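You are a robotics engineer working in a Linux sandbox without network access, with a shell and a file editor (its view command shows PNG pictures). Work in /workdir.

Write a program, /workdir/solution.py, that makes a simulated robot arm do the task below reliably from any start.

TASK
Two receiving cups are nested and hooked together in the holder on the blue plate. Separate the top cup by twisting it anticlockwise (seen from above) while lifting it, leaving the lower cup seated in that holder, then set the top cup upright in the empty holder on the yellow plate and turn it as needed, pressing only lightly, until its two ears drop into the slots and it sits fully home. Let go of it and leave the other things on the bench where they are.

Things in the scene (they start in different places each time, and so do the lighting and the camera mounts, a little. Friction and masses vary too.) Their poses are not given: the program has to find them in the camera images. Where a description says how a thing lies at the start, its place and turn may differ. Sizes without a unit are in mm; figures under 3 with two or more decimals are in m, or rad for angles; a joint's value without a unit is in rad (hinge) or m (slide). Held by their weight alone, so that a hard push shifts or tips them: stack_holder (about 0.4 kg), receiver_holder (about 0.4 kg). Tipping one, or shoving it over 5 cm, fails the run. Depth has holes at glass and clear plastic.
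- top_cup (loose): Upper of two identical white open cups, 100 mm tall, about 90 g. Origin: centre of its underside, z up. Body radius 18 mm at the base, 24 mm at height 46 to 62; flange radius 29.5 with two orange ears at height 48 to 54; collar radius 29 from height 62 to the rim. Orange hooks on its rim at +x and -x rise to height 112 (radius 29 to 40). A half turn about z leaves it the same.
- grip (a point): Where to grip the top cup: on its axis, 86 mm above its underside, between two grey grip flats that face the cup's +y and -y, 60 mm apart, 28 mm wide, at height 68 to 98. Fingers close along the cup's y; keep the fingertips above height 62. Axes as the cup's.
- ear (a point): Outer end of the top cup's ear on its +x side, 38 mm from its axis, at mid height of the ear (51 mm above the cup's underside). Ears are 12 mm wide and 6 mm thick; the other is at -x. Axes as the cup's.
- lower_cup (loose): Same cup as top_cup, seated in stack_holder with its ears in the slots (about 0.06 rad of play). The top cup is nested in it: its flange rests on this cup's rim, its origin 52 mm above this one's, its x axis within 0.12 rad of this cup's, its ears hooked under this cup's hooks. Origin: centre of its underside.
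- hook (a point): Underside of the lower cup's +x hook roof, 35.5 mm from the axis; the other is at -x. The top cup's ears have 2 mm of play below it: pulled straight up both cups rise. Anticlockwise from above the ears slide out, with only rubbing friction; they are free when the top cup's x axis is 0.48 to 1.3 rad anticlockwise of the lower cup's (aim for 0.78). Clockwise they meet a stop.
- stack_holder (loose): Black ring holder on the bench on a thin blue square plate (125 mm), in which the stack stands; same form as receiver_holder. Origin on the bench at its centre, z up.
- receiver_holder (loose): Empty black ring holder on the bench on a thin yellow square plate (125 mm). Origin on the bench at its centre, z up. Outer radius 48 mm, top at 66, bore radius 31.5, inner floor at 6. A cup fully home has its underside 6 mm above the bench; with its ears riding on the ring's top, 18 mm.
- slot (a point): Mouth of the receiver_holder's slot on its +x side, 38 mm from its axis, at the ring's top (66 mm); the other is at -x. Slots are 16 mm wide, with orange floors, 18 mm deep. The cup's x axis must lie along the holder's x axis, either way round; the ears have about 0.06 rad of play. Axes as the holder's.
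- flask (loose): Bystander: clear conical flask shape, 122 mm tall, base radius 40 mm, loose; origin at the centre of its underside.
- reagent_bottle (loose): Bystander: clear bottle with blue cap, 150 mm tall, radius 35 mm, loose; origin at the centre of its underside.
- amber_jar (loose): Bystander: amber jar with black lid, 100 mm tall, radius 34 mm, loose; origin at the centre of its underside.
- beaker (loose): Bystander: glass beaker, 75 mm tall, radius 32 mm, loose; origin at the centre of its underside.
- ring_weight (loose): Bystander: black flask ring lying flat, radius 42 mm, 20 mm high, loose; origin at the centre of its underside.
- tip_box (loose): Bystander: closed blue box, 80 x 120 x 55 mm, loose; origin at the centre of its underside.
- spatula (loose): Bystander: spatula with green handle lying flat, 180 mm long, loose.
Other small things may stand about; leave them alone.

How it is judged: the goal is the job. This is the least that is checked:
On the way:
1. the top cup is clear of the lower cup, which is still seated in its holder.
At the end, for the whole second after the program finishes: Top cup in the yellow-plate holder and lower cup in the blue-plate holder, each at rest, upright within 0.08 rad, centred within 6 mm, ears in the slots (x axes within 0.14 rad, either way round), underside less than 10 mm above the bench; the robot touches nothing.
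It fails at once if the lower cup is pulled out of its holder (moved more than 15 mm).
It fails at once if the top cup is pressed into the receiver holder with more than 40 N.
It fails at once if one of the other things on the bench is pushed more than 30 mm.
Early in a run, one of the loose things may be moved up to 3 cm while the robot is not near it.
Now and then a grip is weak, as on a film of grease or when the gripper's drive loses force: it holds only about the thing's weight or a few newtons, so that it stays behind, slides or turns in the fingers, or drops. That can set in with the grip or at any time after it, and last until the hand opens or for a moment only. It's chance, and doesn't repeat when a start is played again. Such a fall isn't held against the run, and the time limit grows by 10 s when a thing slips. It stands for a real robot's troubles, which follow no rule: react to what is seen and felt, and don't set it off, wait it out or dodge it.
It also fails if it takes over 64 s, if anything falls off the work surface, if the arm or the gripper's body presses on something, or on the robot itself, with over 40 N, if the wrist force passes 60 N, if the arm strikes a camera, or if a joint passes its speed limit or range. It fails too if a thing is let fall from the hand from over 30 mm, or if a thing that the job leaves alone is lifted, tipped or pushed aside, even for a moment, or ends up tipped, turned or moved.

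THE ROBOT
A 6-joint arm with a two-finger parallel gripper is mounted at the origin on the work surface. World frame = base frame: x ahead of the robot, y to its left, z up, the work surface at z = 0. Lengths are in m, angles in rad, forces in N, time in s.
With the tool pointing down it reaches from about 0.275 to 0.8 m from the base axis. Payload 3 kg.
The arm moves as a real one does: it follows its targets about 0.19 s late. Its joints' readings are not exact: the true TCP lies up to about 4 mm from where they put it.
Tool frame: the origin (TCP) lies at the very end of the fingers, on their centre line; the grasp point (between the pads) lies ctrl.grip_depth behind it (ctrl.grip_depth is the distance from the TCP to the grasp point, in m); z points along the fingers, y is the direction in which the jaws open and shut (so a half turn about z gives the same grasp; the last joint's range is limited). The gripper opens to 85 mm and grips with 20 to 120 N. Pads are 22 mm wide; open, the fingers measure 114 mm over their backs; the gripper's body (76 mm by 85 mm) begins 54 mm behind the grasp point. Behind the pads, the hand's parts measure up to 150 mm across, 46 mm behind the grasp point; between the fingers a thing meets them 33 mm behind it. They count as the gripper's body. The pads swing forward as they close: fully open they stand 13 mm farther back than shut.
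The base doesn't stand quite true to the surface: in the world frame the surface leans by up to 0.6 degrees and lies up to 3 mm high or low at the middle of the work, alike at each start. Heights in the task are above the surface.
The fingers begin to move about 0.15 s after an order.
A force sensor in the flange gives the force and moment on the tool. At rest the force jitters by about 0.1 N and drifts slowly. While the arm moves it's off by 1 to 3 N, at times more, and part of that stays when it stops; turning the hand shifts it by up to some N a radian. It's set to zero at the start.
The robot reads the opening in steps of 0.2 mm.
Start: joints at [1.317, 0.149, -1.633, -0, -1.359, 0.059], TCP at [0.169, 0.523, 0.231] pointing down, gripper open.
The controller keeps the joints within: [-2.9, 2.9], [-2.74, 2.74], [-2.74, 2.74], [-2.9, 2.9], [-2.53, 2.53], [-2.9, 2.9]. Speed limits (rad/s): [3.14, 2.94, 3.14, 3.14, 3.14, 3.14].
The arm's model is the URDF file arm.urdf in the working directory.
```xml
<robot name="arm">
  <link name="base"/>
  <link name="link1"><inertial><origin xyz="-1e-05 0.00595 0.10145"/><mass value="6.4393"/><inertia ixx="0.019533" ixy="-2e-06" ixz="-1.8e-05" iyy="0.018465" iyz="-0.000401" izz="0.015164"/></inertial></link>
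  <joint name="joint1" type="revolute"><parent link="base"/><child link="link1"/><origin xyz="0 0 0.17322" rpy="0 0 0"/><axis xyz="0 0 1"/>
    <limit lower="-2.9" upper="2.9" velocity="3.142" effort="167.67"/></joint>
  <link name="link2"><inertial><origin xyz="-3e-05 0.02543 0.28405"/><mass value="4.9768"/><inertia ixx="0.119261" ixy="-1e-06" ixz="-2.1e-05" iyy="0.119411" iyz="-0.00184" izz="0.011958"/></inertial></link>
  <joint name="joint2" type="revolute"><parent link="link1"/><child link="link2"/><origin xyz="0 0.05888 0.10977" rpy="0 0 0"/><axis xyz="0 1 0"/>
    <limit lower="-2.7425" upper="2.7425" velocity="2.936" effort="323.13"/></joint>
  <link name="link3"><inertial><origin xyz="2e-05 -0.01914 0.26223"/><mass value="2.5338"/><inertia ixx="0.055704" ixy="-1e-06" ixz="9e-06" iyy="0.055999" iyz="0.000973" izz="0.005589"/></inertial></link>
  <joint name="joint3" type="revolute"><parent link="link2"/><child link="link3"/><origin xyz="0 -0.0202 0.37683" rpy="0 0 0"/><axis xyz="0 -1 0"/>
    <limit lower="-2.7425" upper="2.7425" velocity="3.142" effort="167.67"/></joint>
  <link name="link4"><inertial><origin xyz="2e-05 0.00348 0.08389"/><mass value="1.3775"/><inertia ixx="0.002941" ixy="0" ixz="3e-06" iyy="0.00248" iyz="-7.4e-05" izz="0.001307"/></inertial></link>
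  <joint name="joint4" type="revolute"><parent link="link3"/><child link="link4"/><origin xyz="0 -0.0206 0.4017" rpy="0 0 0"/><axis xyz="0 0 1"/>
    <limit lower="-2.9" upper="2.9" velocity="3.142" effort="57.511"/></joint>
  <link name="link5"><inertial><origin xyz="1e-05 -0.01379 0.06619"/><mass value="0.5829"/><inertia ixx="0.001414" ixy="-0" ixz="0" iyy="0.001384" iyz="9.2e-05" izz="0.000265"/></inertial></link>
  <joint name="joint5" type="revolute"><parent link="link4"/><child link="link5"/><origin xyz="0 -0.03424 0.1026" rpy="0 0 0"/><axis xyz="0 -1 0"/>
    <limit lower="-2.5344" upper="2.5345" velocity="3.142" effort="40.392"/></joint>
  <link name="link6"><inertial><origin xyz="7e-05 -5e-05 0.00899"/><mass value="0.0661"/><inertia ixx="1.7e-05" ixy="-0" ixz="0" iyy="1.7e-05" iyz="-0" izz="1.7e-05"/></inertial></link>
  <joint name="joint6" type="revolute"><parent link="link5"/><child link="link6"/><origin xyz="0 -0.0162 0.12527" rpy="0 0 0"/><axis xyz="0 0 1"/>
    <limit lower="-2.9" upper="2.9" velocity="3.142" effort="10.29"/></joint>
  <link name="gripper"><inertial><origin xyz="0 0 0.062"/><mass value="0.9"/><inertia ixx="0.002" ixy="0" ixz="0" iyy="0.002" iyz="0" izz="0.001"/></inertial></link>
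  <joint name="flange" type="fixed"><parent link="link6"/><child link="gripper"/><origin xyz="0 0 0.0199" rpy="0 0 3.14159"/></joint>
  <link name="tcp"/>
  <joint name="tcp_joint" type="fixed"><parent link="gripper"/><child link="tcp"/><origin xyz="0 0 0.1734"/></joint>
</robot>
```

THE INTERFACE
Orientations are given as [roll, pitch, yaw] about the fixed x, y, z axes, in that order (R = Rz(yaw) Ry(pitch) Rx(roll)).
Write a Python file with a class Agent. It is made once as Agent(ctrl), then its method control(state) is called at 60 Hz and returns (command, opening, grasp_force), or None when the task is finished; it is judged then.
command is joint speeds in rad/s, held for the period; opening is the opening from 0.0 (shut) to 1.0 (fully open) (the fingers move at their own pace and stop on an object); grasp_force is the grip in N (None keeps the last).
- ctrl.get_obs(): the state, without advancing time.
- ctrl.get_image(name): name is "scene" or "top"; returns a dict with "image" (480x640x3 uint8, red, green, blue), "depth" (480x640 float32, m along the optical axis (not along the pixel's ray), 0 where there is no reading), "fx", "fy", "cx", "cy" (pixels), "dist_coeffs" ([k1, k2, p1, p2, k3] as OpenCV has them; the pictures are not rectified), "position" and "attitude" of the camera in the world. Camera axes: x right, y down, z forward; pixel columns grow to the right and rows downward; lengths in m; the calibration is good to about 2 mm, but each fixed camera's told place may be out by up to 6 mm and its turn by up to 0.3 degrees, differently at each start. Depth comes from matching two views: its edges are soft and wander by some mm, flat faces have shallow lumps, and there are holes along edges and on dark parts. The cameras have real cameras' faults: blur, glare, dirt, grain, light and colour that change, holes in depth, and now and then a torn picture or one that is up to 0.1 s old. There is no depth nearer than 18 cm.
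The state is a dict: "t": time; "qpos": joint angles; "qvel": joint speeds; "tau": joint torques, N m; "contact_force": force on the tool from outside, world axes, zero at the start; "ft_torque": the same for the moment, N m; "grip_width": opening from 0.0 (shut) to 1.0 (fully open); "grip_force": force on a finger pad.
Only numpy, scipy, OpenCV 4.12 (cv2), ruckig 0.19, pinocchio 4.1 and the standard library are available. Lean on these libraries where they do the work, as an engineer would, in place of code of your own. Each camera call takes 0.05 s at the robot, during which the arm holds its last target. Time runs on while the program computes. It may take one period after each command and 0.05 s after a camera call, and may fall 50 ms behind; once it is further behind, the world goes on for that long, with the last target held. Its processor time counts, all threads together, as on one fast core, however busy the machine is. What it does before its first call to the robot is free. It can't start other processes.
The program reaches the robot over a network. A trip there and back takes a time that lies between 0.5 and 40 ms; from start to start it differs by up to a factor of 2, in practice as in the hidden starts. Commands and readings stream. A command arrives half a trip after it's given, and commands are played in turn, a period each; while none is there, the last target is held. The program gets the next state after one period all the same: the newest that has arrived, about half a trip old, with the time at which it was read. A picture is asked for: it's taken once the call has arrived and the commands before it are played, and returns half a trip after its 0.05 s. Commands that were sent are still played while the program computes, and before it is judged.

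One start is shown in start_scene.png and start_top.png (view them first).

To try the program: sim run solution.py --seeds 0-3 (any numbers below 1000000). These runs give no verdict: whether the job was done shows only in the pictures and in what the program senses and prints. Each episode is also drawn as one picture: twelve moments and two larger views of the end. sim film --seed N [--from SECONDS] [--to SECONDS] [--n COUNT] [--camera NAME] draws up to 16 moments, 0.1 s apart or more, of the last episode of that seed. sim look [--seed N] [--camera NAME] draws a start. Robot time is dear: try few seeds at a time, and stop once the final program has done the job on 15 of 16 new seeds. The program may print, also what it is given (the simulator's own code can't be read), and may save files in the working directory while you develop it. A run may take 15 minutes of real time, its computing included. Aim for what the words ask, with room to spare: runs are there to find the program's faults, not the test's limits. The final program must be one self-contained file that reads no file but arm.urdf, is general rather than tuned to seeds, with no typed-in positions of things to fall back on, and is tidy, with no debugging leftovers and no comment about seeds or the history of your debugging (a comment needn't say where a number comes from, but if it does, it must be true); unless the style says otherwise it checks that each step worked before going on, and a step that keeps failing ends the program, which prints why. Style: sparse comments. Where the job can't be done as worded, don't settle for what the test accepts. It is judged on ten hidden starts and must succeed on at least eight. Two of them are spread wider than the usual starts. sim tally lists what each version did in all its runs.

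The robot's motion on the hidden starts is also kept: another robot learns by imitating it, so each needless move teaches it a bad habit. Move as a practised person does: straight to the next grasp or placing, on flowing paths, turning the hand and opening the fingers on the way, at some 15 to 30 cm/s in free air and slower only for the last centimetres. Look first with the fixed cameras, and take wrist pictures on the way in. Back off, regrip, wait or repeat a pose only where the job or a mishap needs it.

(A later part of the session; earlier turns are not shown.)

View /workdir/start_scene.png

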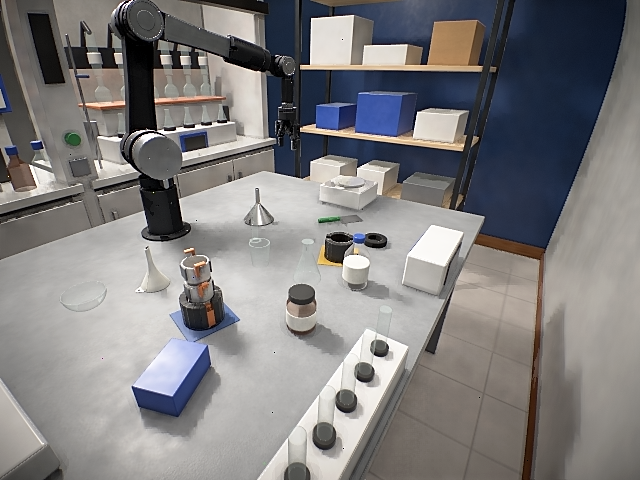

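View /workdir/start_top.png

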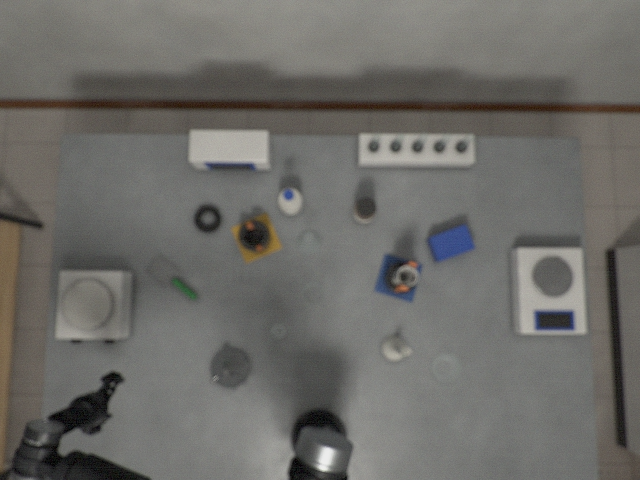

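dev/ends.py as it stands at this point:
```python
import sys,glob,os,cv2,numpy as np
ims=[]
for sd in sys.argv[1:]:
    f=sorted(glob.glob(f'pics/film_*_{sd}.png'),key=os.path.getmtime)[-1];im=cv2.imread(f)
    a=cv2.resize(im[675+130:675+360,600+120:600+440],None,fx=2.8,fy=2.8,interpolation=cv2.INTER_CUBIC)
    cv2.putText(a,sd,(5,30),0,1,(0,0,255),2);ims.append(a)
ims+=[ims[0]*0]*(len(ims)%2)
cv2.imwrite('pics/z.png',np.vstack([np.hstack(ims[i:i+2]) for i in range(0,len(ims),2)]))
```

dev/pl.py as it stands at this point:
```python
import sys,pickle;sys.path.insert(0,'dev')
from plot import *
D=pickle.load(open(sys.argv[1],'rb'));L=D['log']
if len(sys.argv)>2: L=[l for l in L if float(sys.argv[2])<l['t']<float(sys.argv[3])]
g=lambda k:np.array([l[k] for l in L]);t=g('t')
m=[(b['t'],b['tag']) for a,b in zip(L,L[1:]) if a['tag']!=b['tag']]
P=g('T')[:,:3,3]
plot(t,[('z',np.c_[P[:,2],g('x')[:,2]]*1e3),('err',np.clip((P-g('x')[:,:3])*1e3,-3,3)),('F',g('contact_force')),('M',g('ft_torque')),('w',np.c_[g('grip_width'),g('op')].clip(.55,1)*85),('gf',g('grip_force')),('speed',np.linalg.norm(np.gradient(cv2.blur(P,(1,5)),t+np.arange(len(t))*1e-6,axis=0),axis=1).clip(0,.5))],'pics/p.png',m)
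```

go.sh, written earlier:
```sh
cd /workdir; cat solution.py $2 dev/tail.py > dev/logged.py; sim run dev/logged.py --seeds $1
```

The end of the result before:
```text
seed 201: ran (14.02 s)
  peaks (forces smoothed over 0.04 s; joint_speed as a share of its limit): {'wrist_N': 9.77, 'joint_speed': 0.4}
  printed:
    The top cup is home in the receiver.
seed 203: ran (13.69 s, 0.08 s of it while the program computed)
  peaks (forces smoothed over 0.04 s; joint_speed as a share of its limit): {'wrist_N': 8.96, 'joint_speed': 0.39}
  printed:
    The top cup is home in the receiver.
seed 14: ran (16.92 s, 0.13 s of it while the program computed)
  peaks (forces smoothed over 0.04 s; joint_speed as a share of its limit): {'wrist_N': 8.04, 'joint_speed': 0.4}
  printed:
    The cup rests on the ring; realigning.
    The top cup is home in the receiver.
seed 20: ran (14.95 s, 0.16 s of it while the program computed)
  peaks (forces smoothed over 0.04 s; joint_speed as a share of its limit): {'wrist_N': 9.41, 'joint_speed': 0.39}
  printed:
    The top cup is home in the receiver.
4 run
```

```bash
cd /workdir && export OMP_NUM_THREADS=1 OPENBLAS_NUM_THREADS=1; md5sum solution.py; sim run solution.py --seeds 300-305 | grep -v drawn; python3 dev/ends.py 300 301 302 303 304 305; sim tally | tail -1
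```

View /workdir/pics/z.png

```text
a2922209358c41f8eccee354abd58d1e  solution.py
seed 300: ran (18.34 s, 0.1 s of it while the program computed)
  peaks (forces smoothed over 0.04 s; joint_speed as a share of its limit): {'wrist_N': 26.43, 'joint_speed': 0.4}
  printed:
    The cup rests on the ring; realigning.
    The top cup is home in the receiver.
seed 301: ran (14.79 s, 0.1 s of it while the program computed)
  peaks (forces smoothed over 0.04 s; joint_speed as a share of its limit): {'wrist_N': 8.15, 'joint_speed': 0.55}
  printed:
    The top cup is home in the receiver.
seed 302: ran (16.18 s, 0.06 s of it while the program computed)
  peaks (forces smoothed over 0.04 s; joint_speed as a share of its limit): {'wrist_N': 10.41, 'joint_speed': 0.4}
  printed:
    The cup rests on the ring; realigning.
    The top cup is home in the receiver.
seed 303: ran (17.01 s, 0.12 s of it while the program computed)
  peaks (forces smoothed over 0.04 s; joint_speed as a share of its limit): {'wrist_N': 7.06, 'joint_speed': 0.4}
  printed:
    The cup rests on the ring; realigning.
    The top cup is home in the receiver.
seed 304: ran (14.07 s, 0.06 s of it while the program computed)
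  peaks (forces smoothed over 0.04 s; joint_speed as a share of its limit): {'wrist_N': 6.63, 'joint_speed': 0.4}
  printed:
    The top cup is home in the receiver.
seed 305: ran (16.07 s, 0.06 s of it while the program computed)
  peaks (forces smoothed over 0.04 s; joint_speed as a share of its limit): {'wrist_N': 6.7, 'joint_speed': 0.4}
  printed:
    The cup rests on the ring; realigning.
    The top cup is home in the receiver.
6 run
version 30, solution.py as it stands: 10 runs, on seeds 14,20,201,203,300-305; peak wrist force 26 N, highest fall 0 mm, largest shift of a thing to be left alone 2 mm
```

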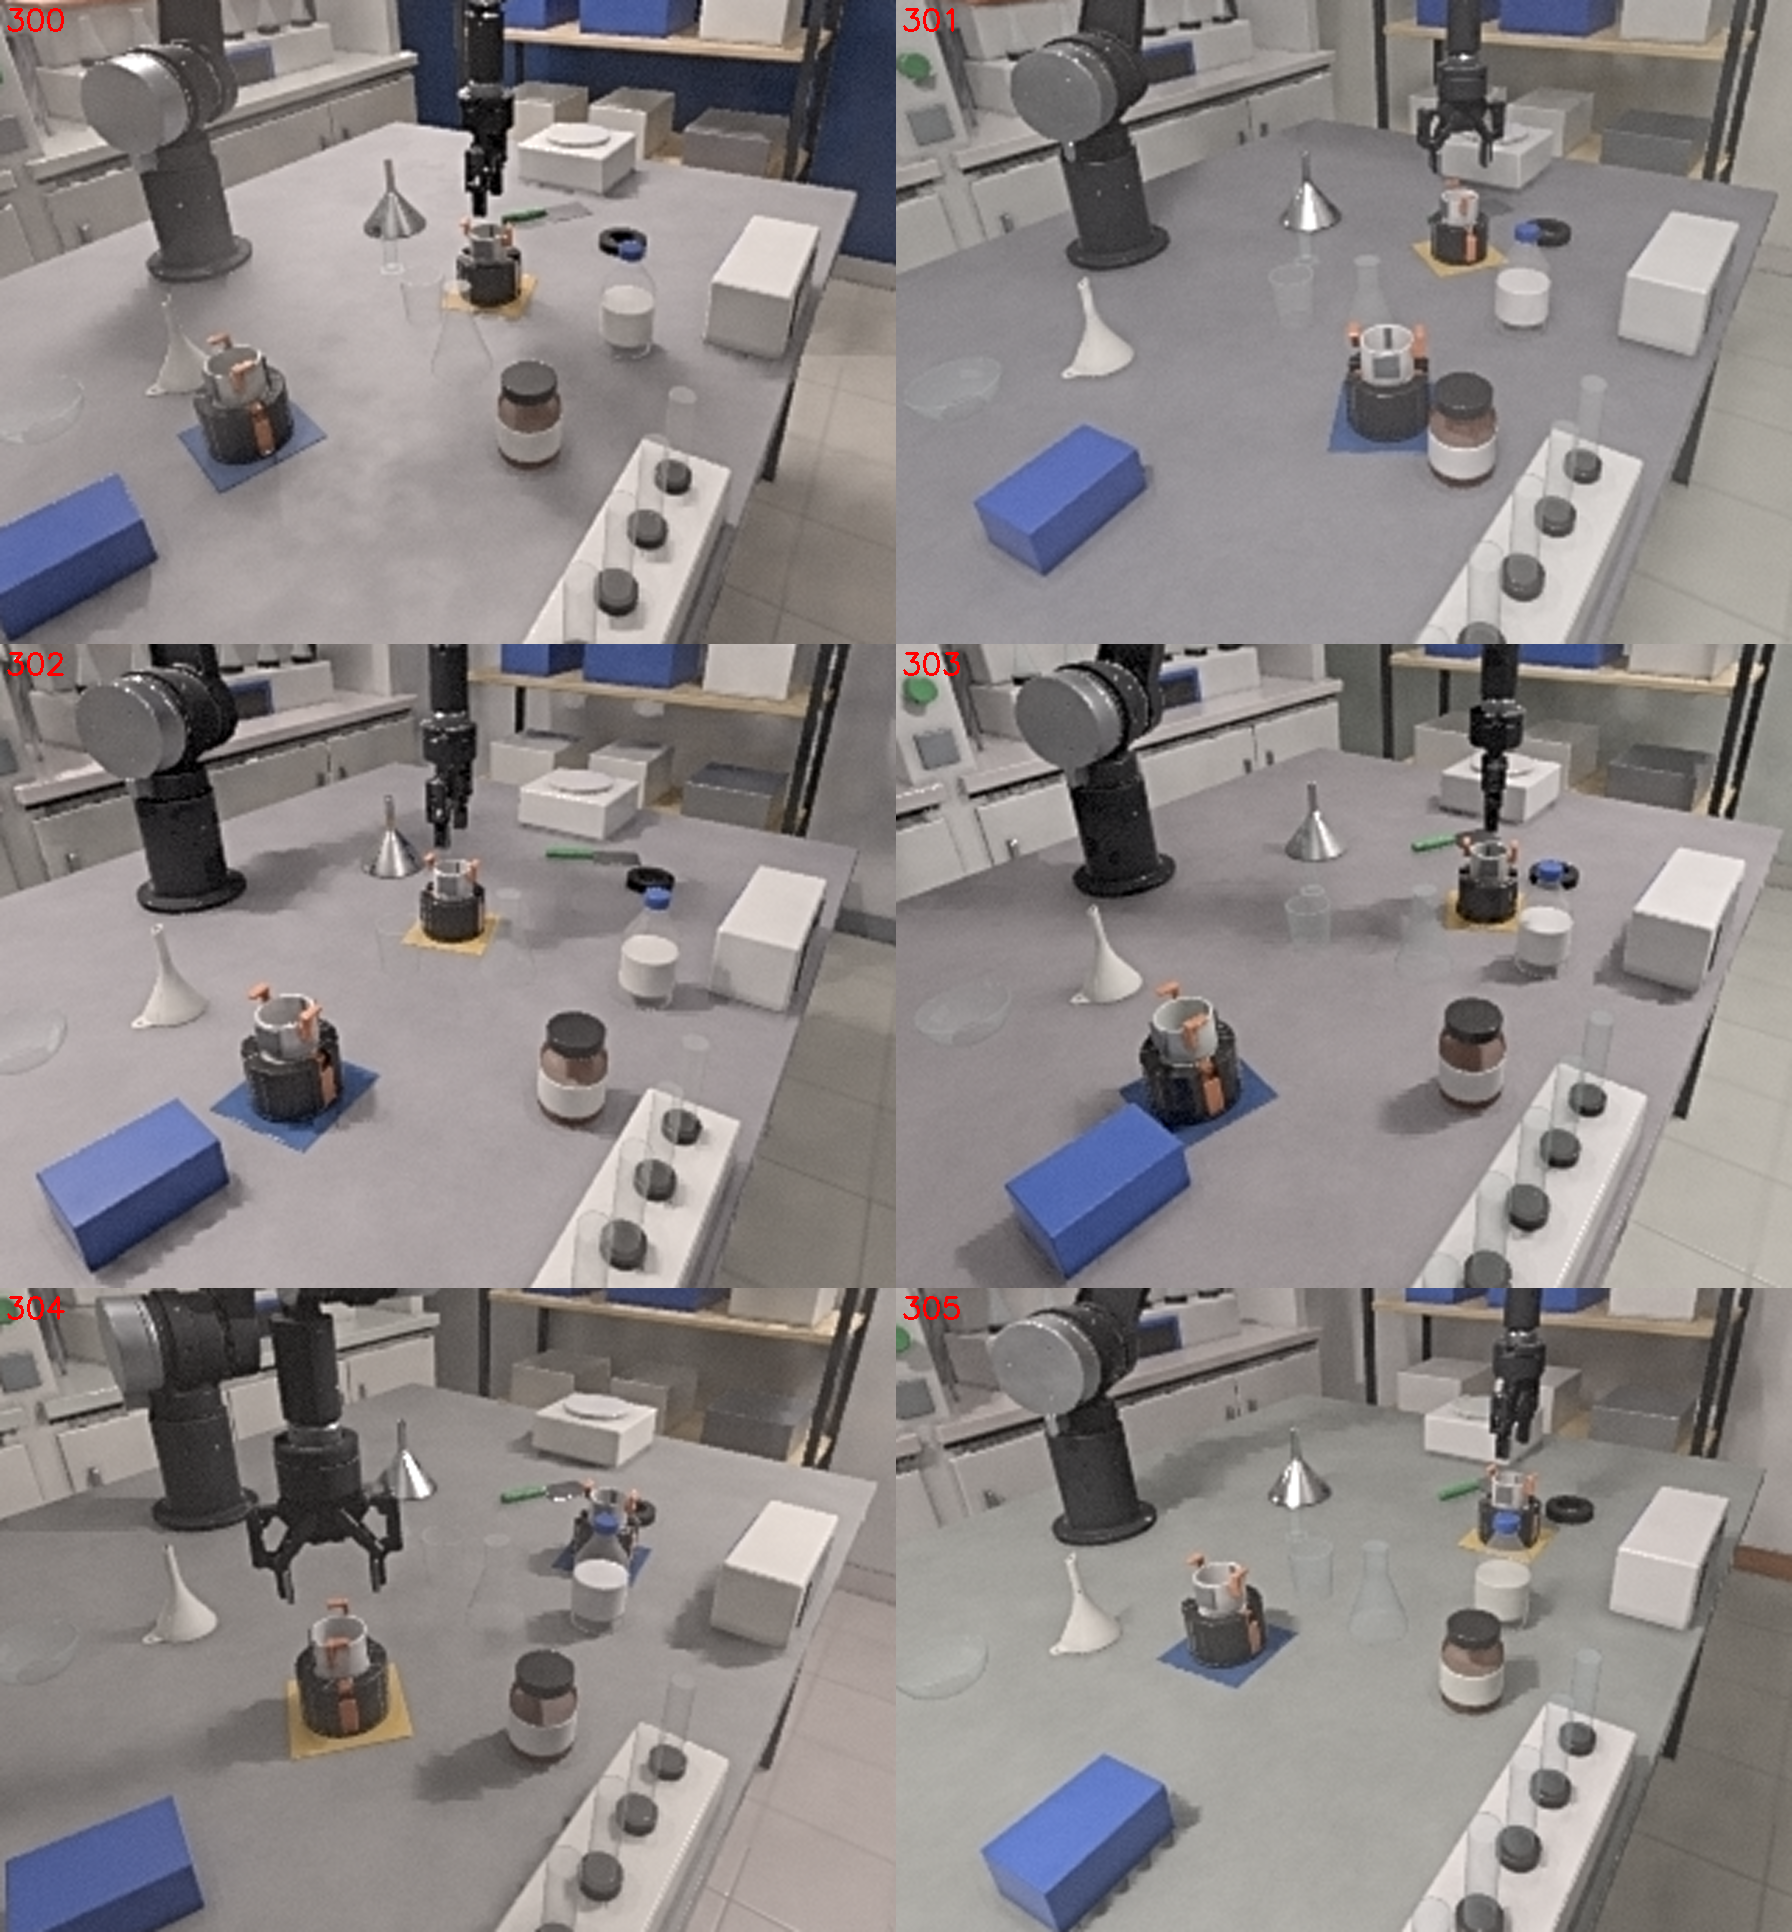

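```bash
cd /workdir && export OMP_NUM_THREADS=1 OPENBLAS_NUM_THREADS=1; bash dev/go.sh 300,302,303 | grep -v drawn
```

```text
seed 300: ran (17.16 s)
  peaks (forces smoothed over 0.04 s; joint_speed as a share of its limit): {'wrist_N': 9.39, 'joint_speed': 0.4}
  printed:
      t 3.33 holder scene [-0.  -0.1  5.7 20.6] match 0.82
      t 4.18 inn [-0.6  2.9] sd [0.7 2. ] -> [-5.   3.5  0.8  0.   0.   0.   0. ]
      t 5.19 inn [-3.6] sd [0.2] -> [-5.2  3.6  0.5 -0.  -3.3  1.1  0. ]
      t 5.67 inn [-0.  -2.7  0.1  0.3  1.5 22.1] sd [ 0.7  1.5  0.7  0.8 27.1 28.9] -> [-4.   2.9 -0.2  0.3 -1.4  1.8  8.8]
    The grip has gone slack; gripping again.
      t 6.97 inn [-4.3] sd [0.2] -> [-4.3  3.1 -0.5 -0.  -4.   0.8  0. ]
      t 7.53 holder top [-7.7 12.8  1.8] match 1.13
      t 9.68 holder scene [ 0.2  0.5 -4.8] match 1.04
    The cup has shifted in the fingers.
      t 11.36 inn [ -1.3  -1.   -2.   -7.  -14.3  -3.9] sd [ 0.8  1.7  0.7  1.  28.7 38. ] -> [ -4.9   1.7  -0.6  -0.7 -11.1 -12.8  -1.4]
      touch t 12.41 cup z 15.8 [0.5059 0.1427 0.1135]
    The cup rests on the ring; realigning.
      t 13.01 inn [-0.1 -0.8 -0.6  0.4 15.  33. ] sd [ 0.8  1.6  0.9  1.1 34.5 41.1] -> [ -4.7   1.3  -0.7  -0.9 -10.6  -8.    5.2]
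       t 13.03 blocked [-0.7 -0.9  7.1] [ -1.8 -19.9] -> None
       t 13.03 best_slide [-0.7 -0.9  7.1] [-271.5  962.4] -> 3.6
       t 13.38 slid [-0.7 -0.9  7.1] [-271.5  962.4] 0.8 -> None
      touch t 14.81 cup z 4.4 [0.5064 0.1445 0.1017]
    The top cup is home in the receiver.
      /workdir/data/run_222663180768.pkl stack [ 0.432 -0.267 -0.302 -0.239] recv [0.501 0.145 0.274] bias [ 7.2 -6.7] [ 6.6 -5.2] match 0.81 0.96 cpu>16ms 5
seed 302: ran (16.27 s, 0.09 s of it while the program computed)
  peaks (forces smoothed over 0.04 s; joint_speed as a share of its limit): {'wrist_N': 10.33, 'joint_speed': 0.4}
  printed:
      t 3.46 holder scene [ 0.  -0.2  6.8 -8. ] match 0.87
      t 4.33 inn [0.9 1.8] sd [0.7 2. ] -> [ 2.3 -0.8  0.5  0.   0.   0.   0. ]
      t 5.33 inn [-3.5] sd [0.2] -> [ 2.2 -0.6  0.2 -0.  -3.1  1.2  0. ]
      t 5.82 inn [-0.   0.3  0.3  0.7  0.7 22.4] sd [ 0.7  1.5  0.8  0.8 27.  34. ] -> [ 1.1  0.3 -0.1  0.6 -2.9  0.8  2.2]
      t 6.65 holder top [-19.5 -22.3  -2. ] match 1.24
      t 8.65 holder scene [-0.3  0.5  3.6] match 1.01
      t 10.28 inn [-2.4 -0.8 -2.  -0.7  6.1  8.3] sd [ 0.8  1.8  0.7  1.1 25.1 37.9] -> [-0.1 -1.9 -0.2  0.8 -2.8  1.7  2.5]
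      touch t 11.38 cup z 17.4 [0.4483 0.1268 0.1064]
    The cup rests on the ring; realigning.
      t 11.50 inn [0.4] sd [0.7] -> [-0.  -2.  -0.1  0.8 -2.8  1.7  2.5]
      t 11.98 inn [ 0.1 -0.6 -0.1 -0.6 -2.1 -3.7] sd [ 0.8  1.7  0.8  1.  29.  42.1] -> [ 0.4 -2.6 -0.2  0.7 -2.7  1.5  2.4]
       t 12.00 blocked [ 0.5 -0.7 -0.2] [14.6 -4.3] -> None
       t 12.00 best_slide [ 0.5 -0.7 -0.2] [-272.2  962.2] -> 3.6
       t 12.50 slid [ 0.5 -0.7 -0.2] [-272.2  962.2] 1.6 -> None
      touch t 13.92 cup z 6.0 [0.4479 0.129  0.0949]
    The top cup is home in the receiver.
      /workdir/data/run_222663149717.pkl stack [ 0.513 -0.258  0.064  0.103] recv [0.449 0.125 0.291] bias [-4.8  3.8] [-4.   7.6] match 0.82 0.93 cpu>16ms 3
seed 303: ran (18.08 s, 0.06 s of it while the program computed)
  peaks (forces smoothed over 0.04 s; joint_speed as a share of its limit): {'wrist_N': 7.39, 'joint_speed': 0.4}
  printed:
      t 3.55 holder scene [-0.1  0.  20.2 23.7] match 0.80
      t 4.40 inn [-2.7  1. ] sd [0.7 2. ] -> [-2.4 -2.3  0.3  0.   0.   0.   0. ]
      t 5.42 inn [-3.2] sd [0.2] -> [-2.5 -2.2 -0.  -0.  -2.9  1.2  0. ]
      t 5.91 inn [-0.1 -0.3  0.5  0.9  6.1 30. ] sd [ 0.7  1.5  0.6  0.6 23.  24.7] -> [-3.8 -1.1 -0.6  0.6 -2.3  2.   4.8]
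      t 6.71 holder top [25.5 14.7  1.8] match 1.05
      t 9.24 holder scene [-0.   0.6 -5.7] match 1.00
      t 10.93 inn [ 2.2 -0.3  1.9 -1.4 -2.2 16. ] sd [ 0.8  1.7  0.7  1.1 28.  45. ] -> [-1.  -2.  -0.4  0.4 -2.5  1.4  5.5]
      touch t 12.53 cup z 13.3 [0.5984 0.2216 0.1022]
    At 15.0 s: the cup may not be home.
    The top cup is home in the receiver.
      /workdir/data/run_222663158946.pkl stack [ 0.518 -0.309 -0.295 -0.25 ] recv [0.597 0.22  0.471] bias [0.9 1.1] [0.7 2.5] match 0.84 1.02 cpu>16ms 12
3 run
```

```bash
cd /workdir && export OMP_NUM_THREADS=1 OPENBLAS_NUM_THREADS=1; python3 dev/pl.py data/run_222663158946.pkl 10.3 14.5; cp pics/p.png pics/p1.png; python3 dev/pl.py data/run_222663180768.pkl 5 15.5
```

View /workdir/pics/p1.png

View /workdir/pics/p.png

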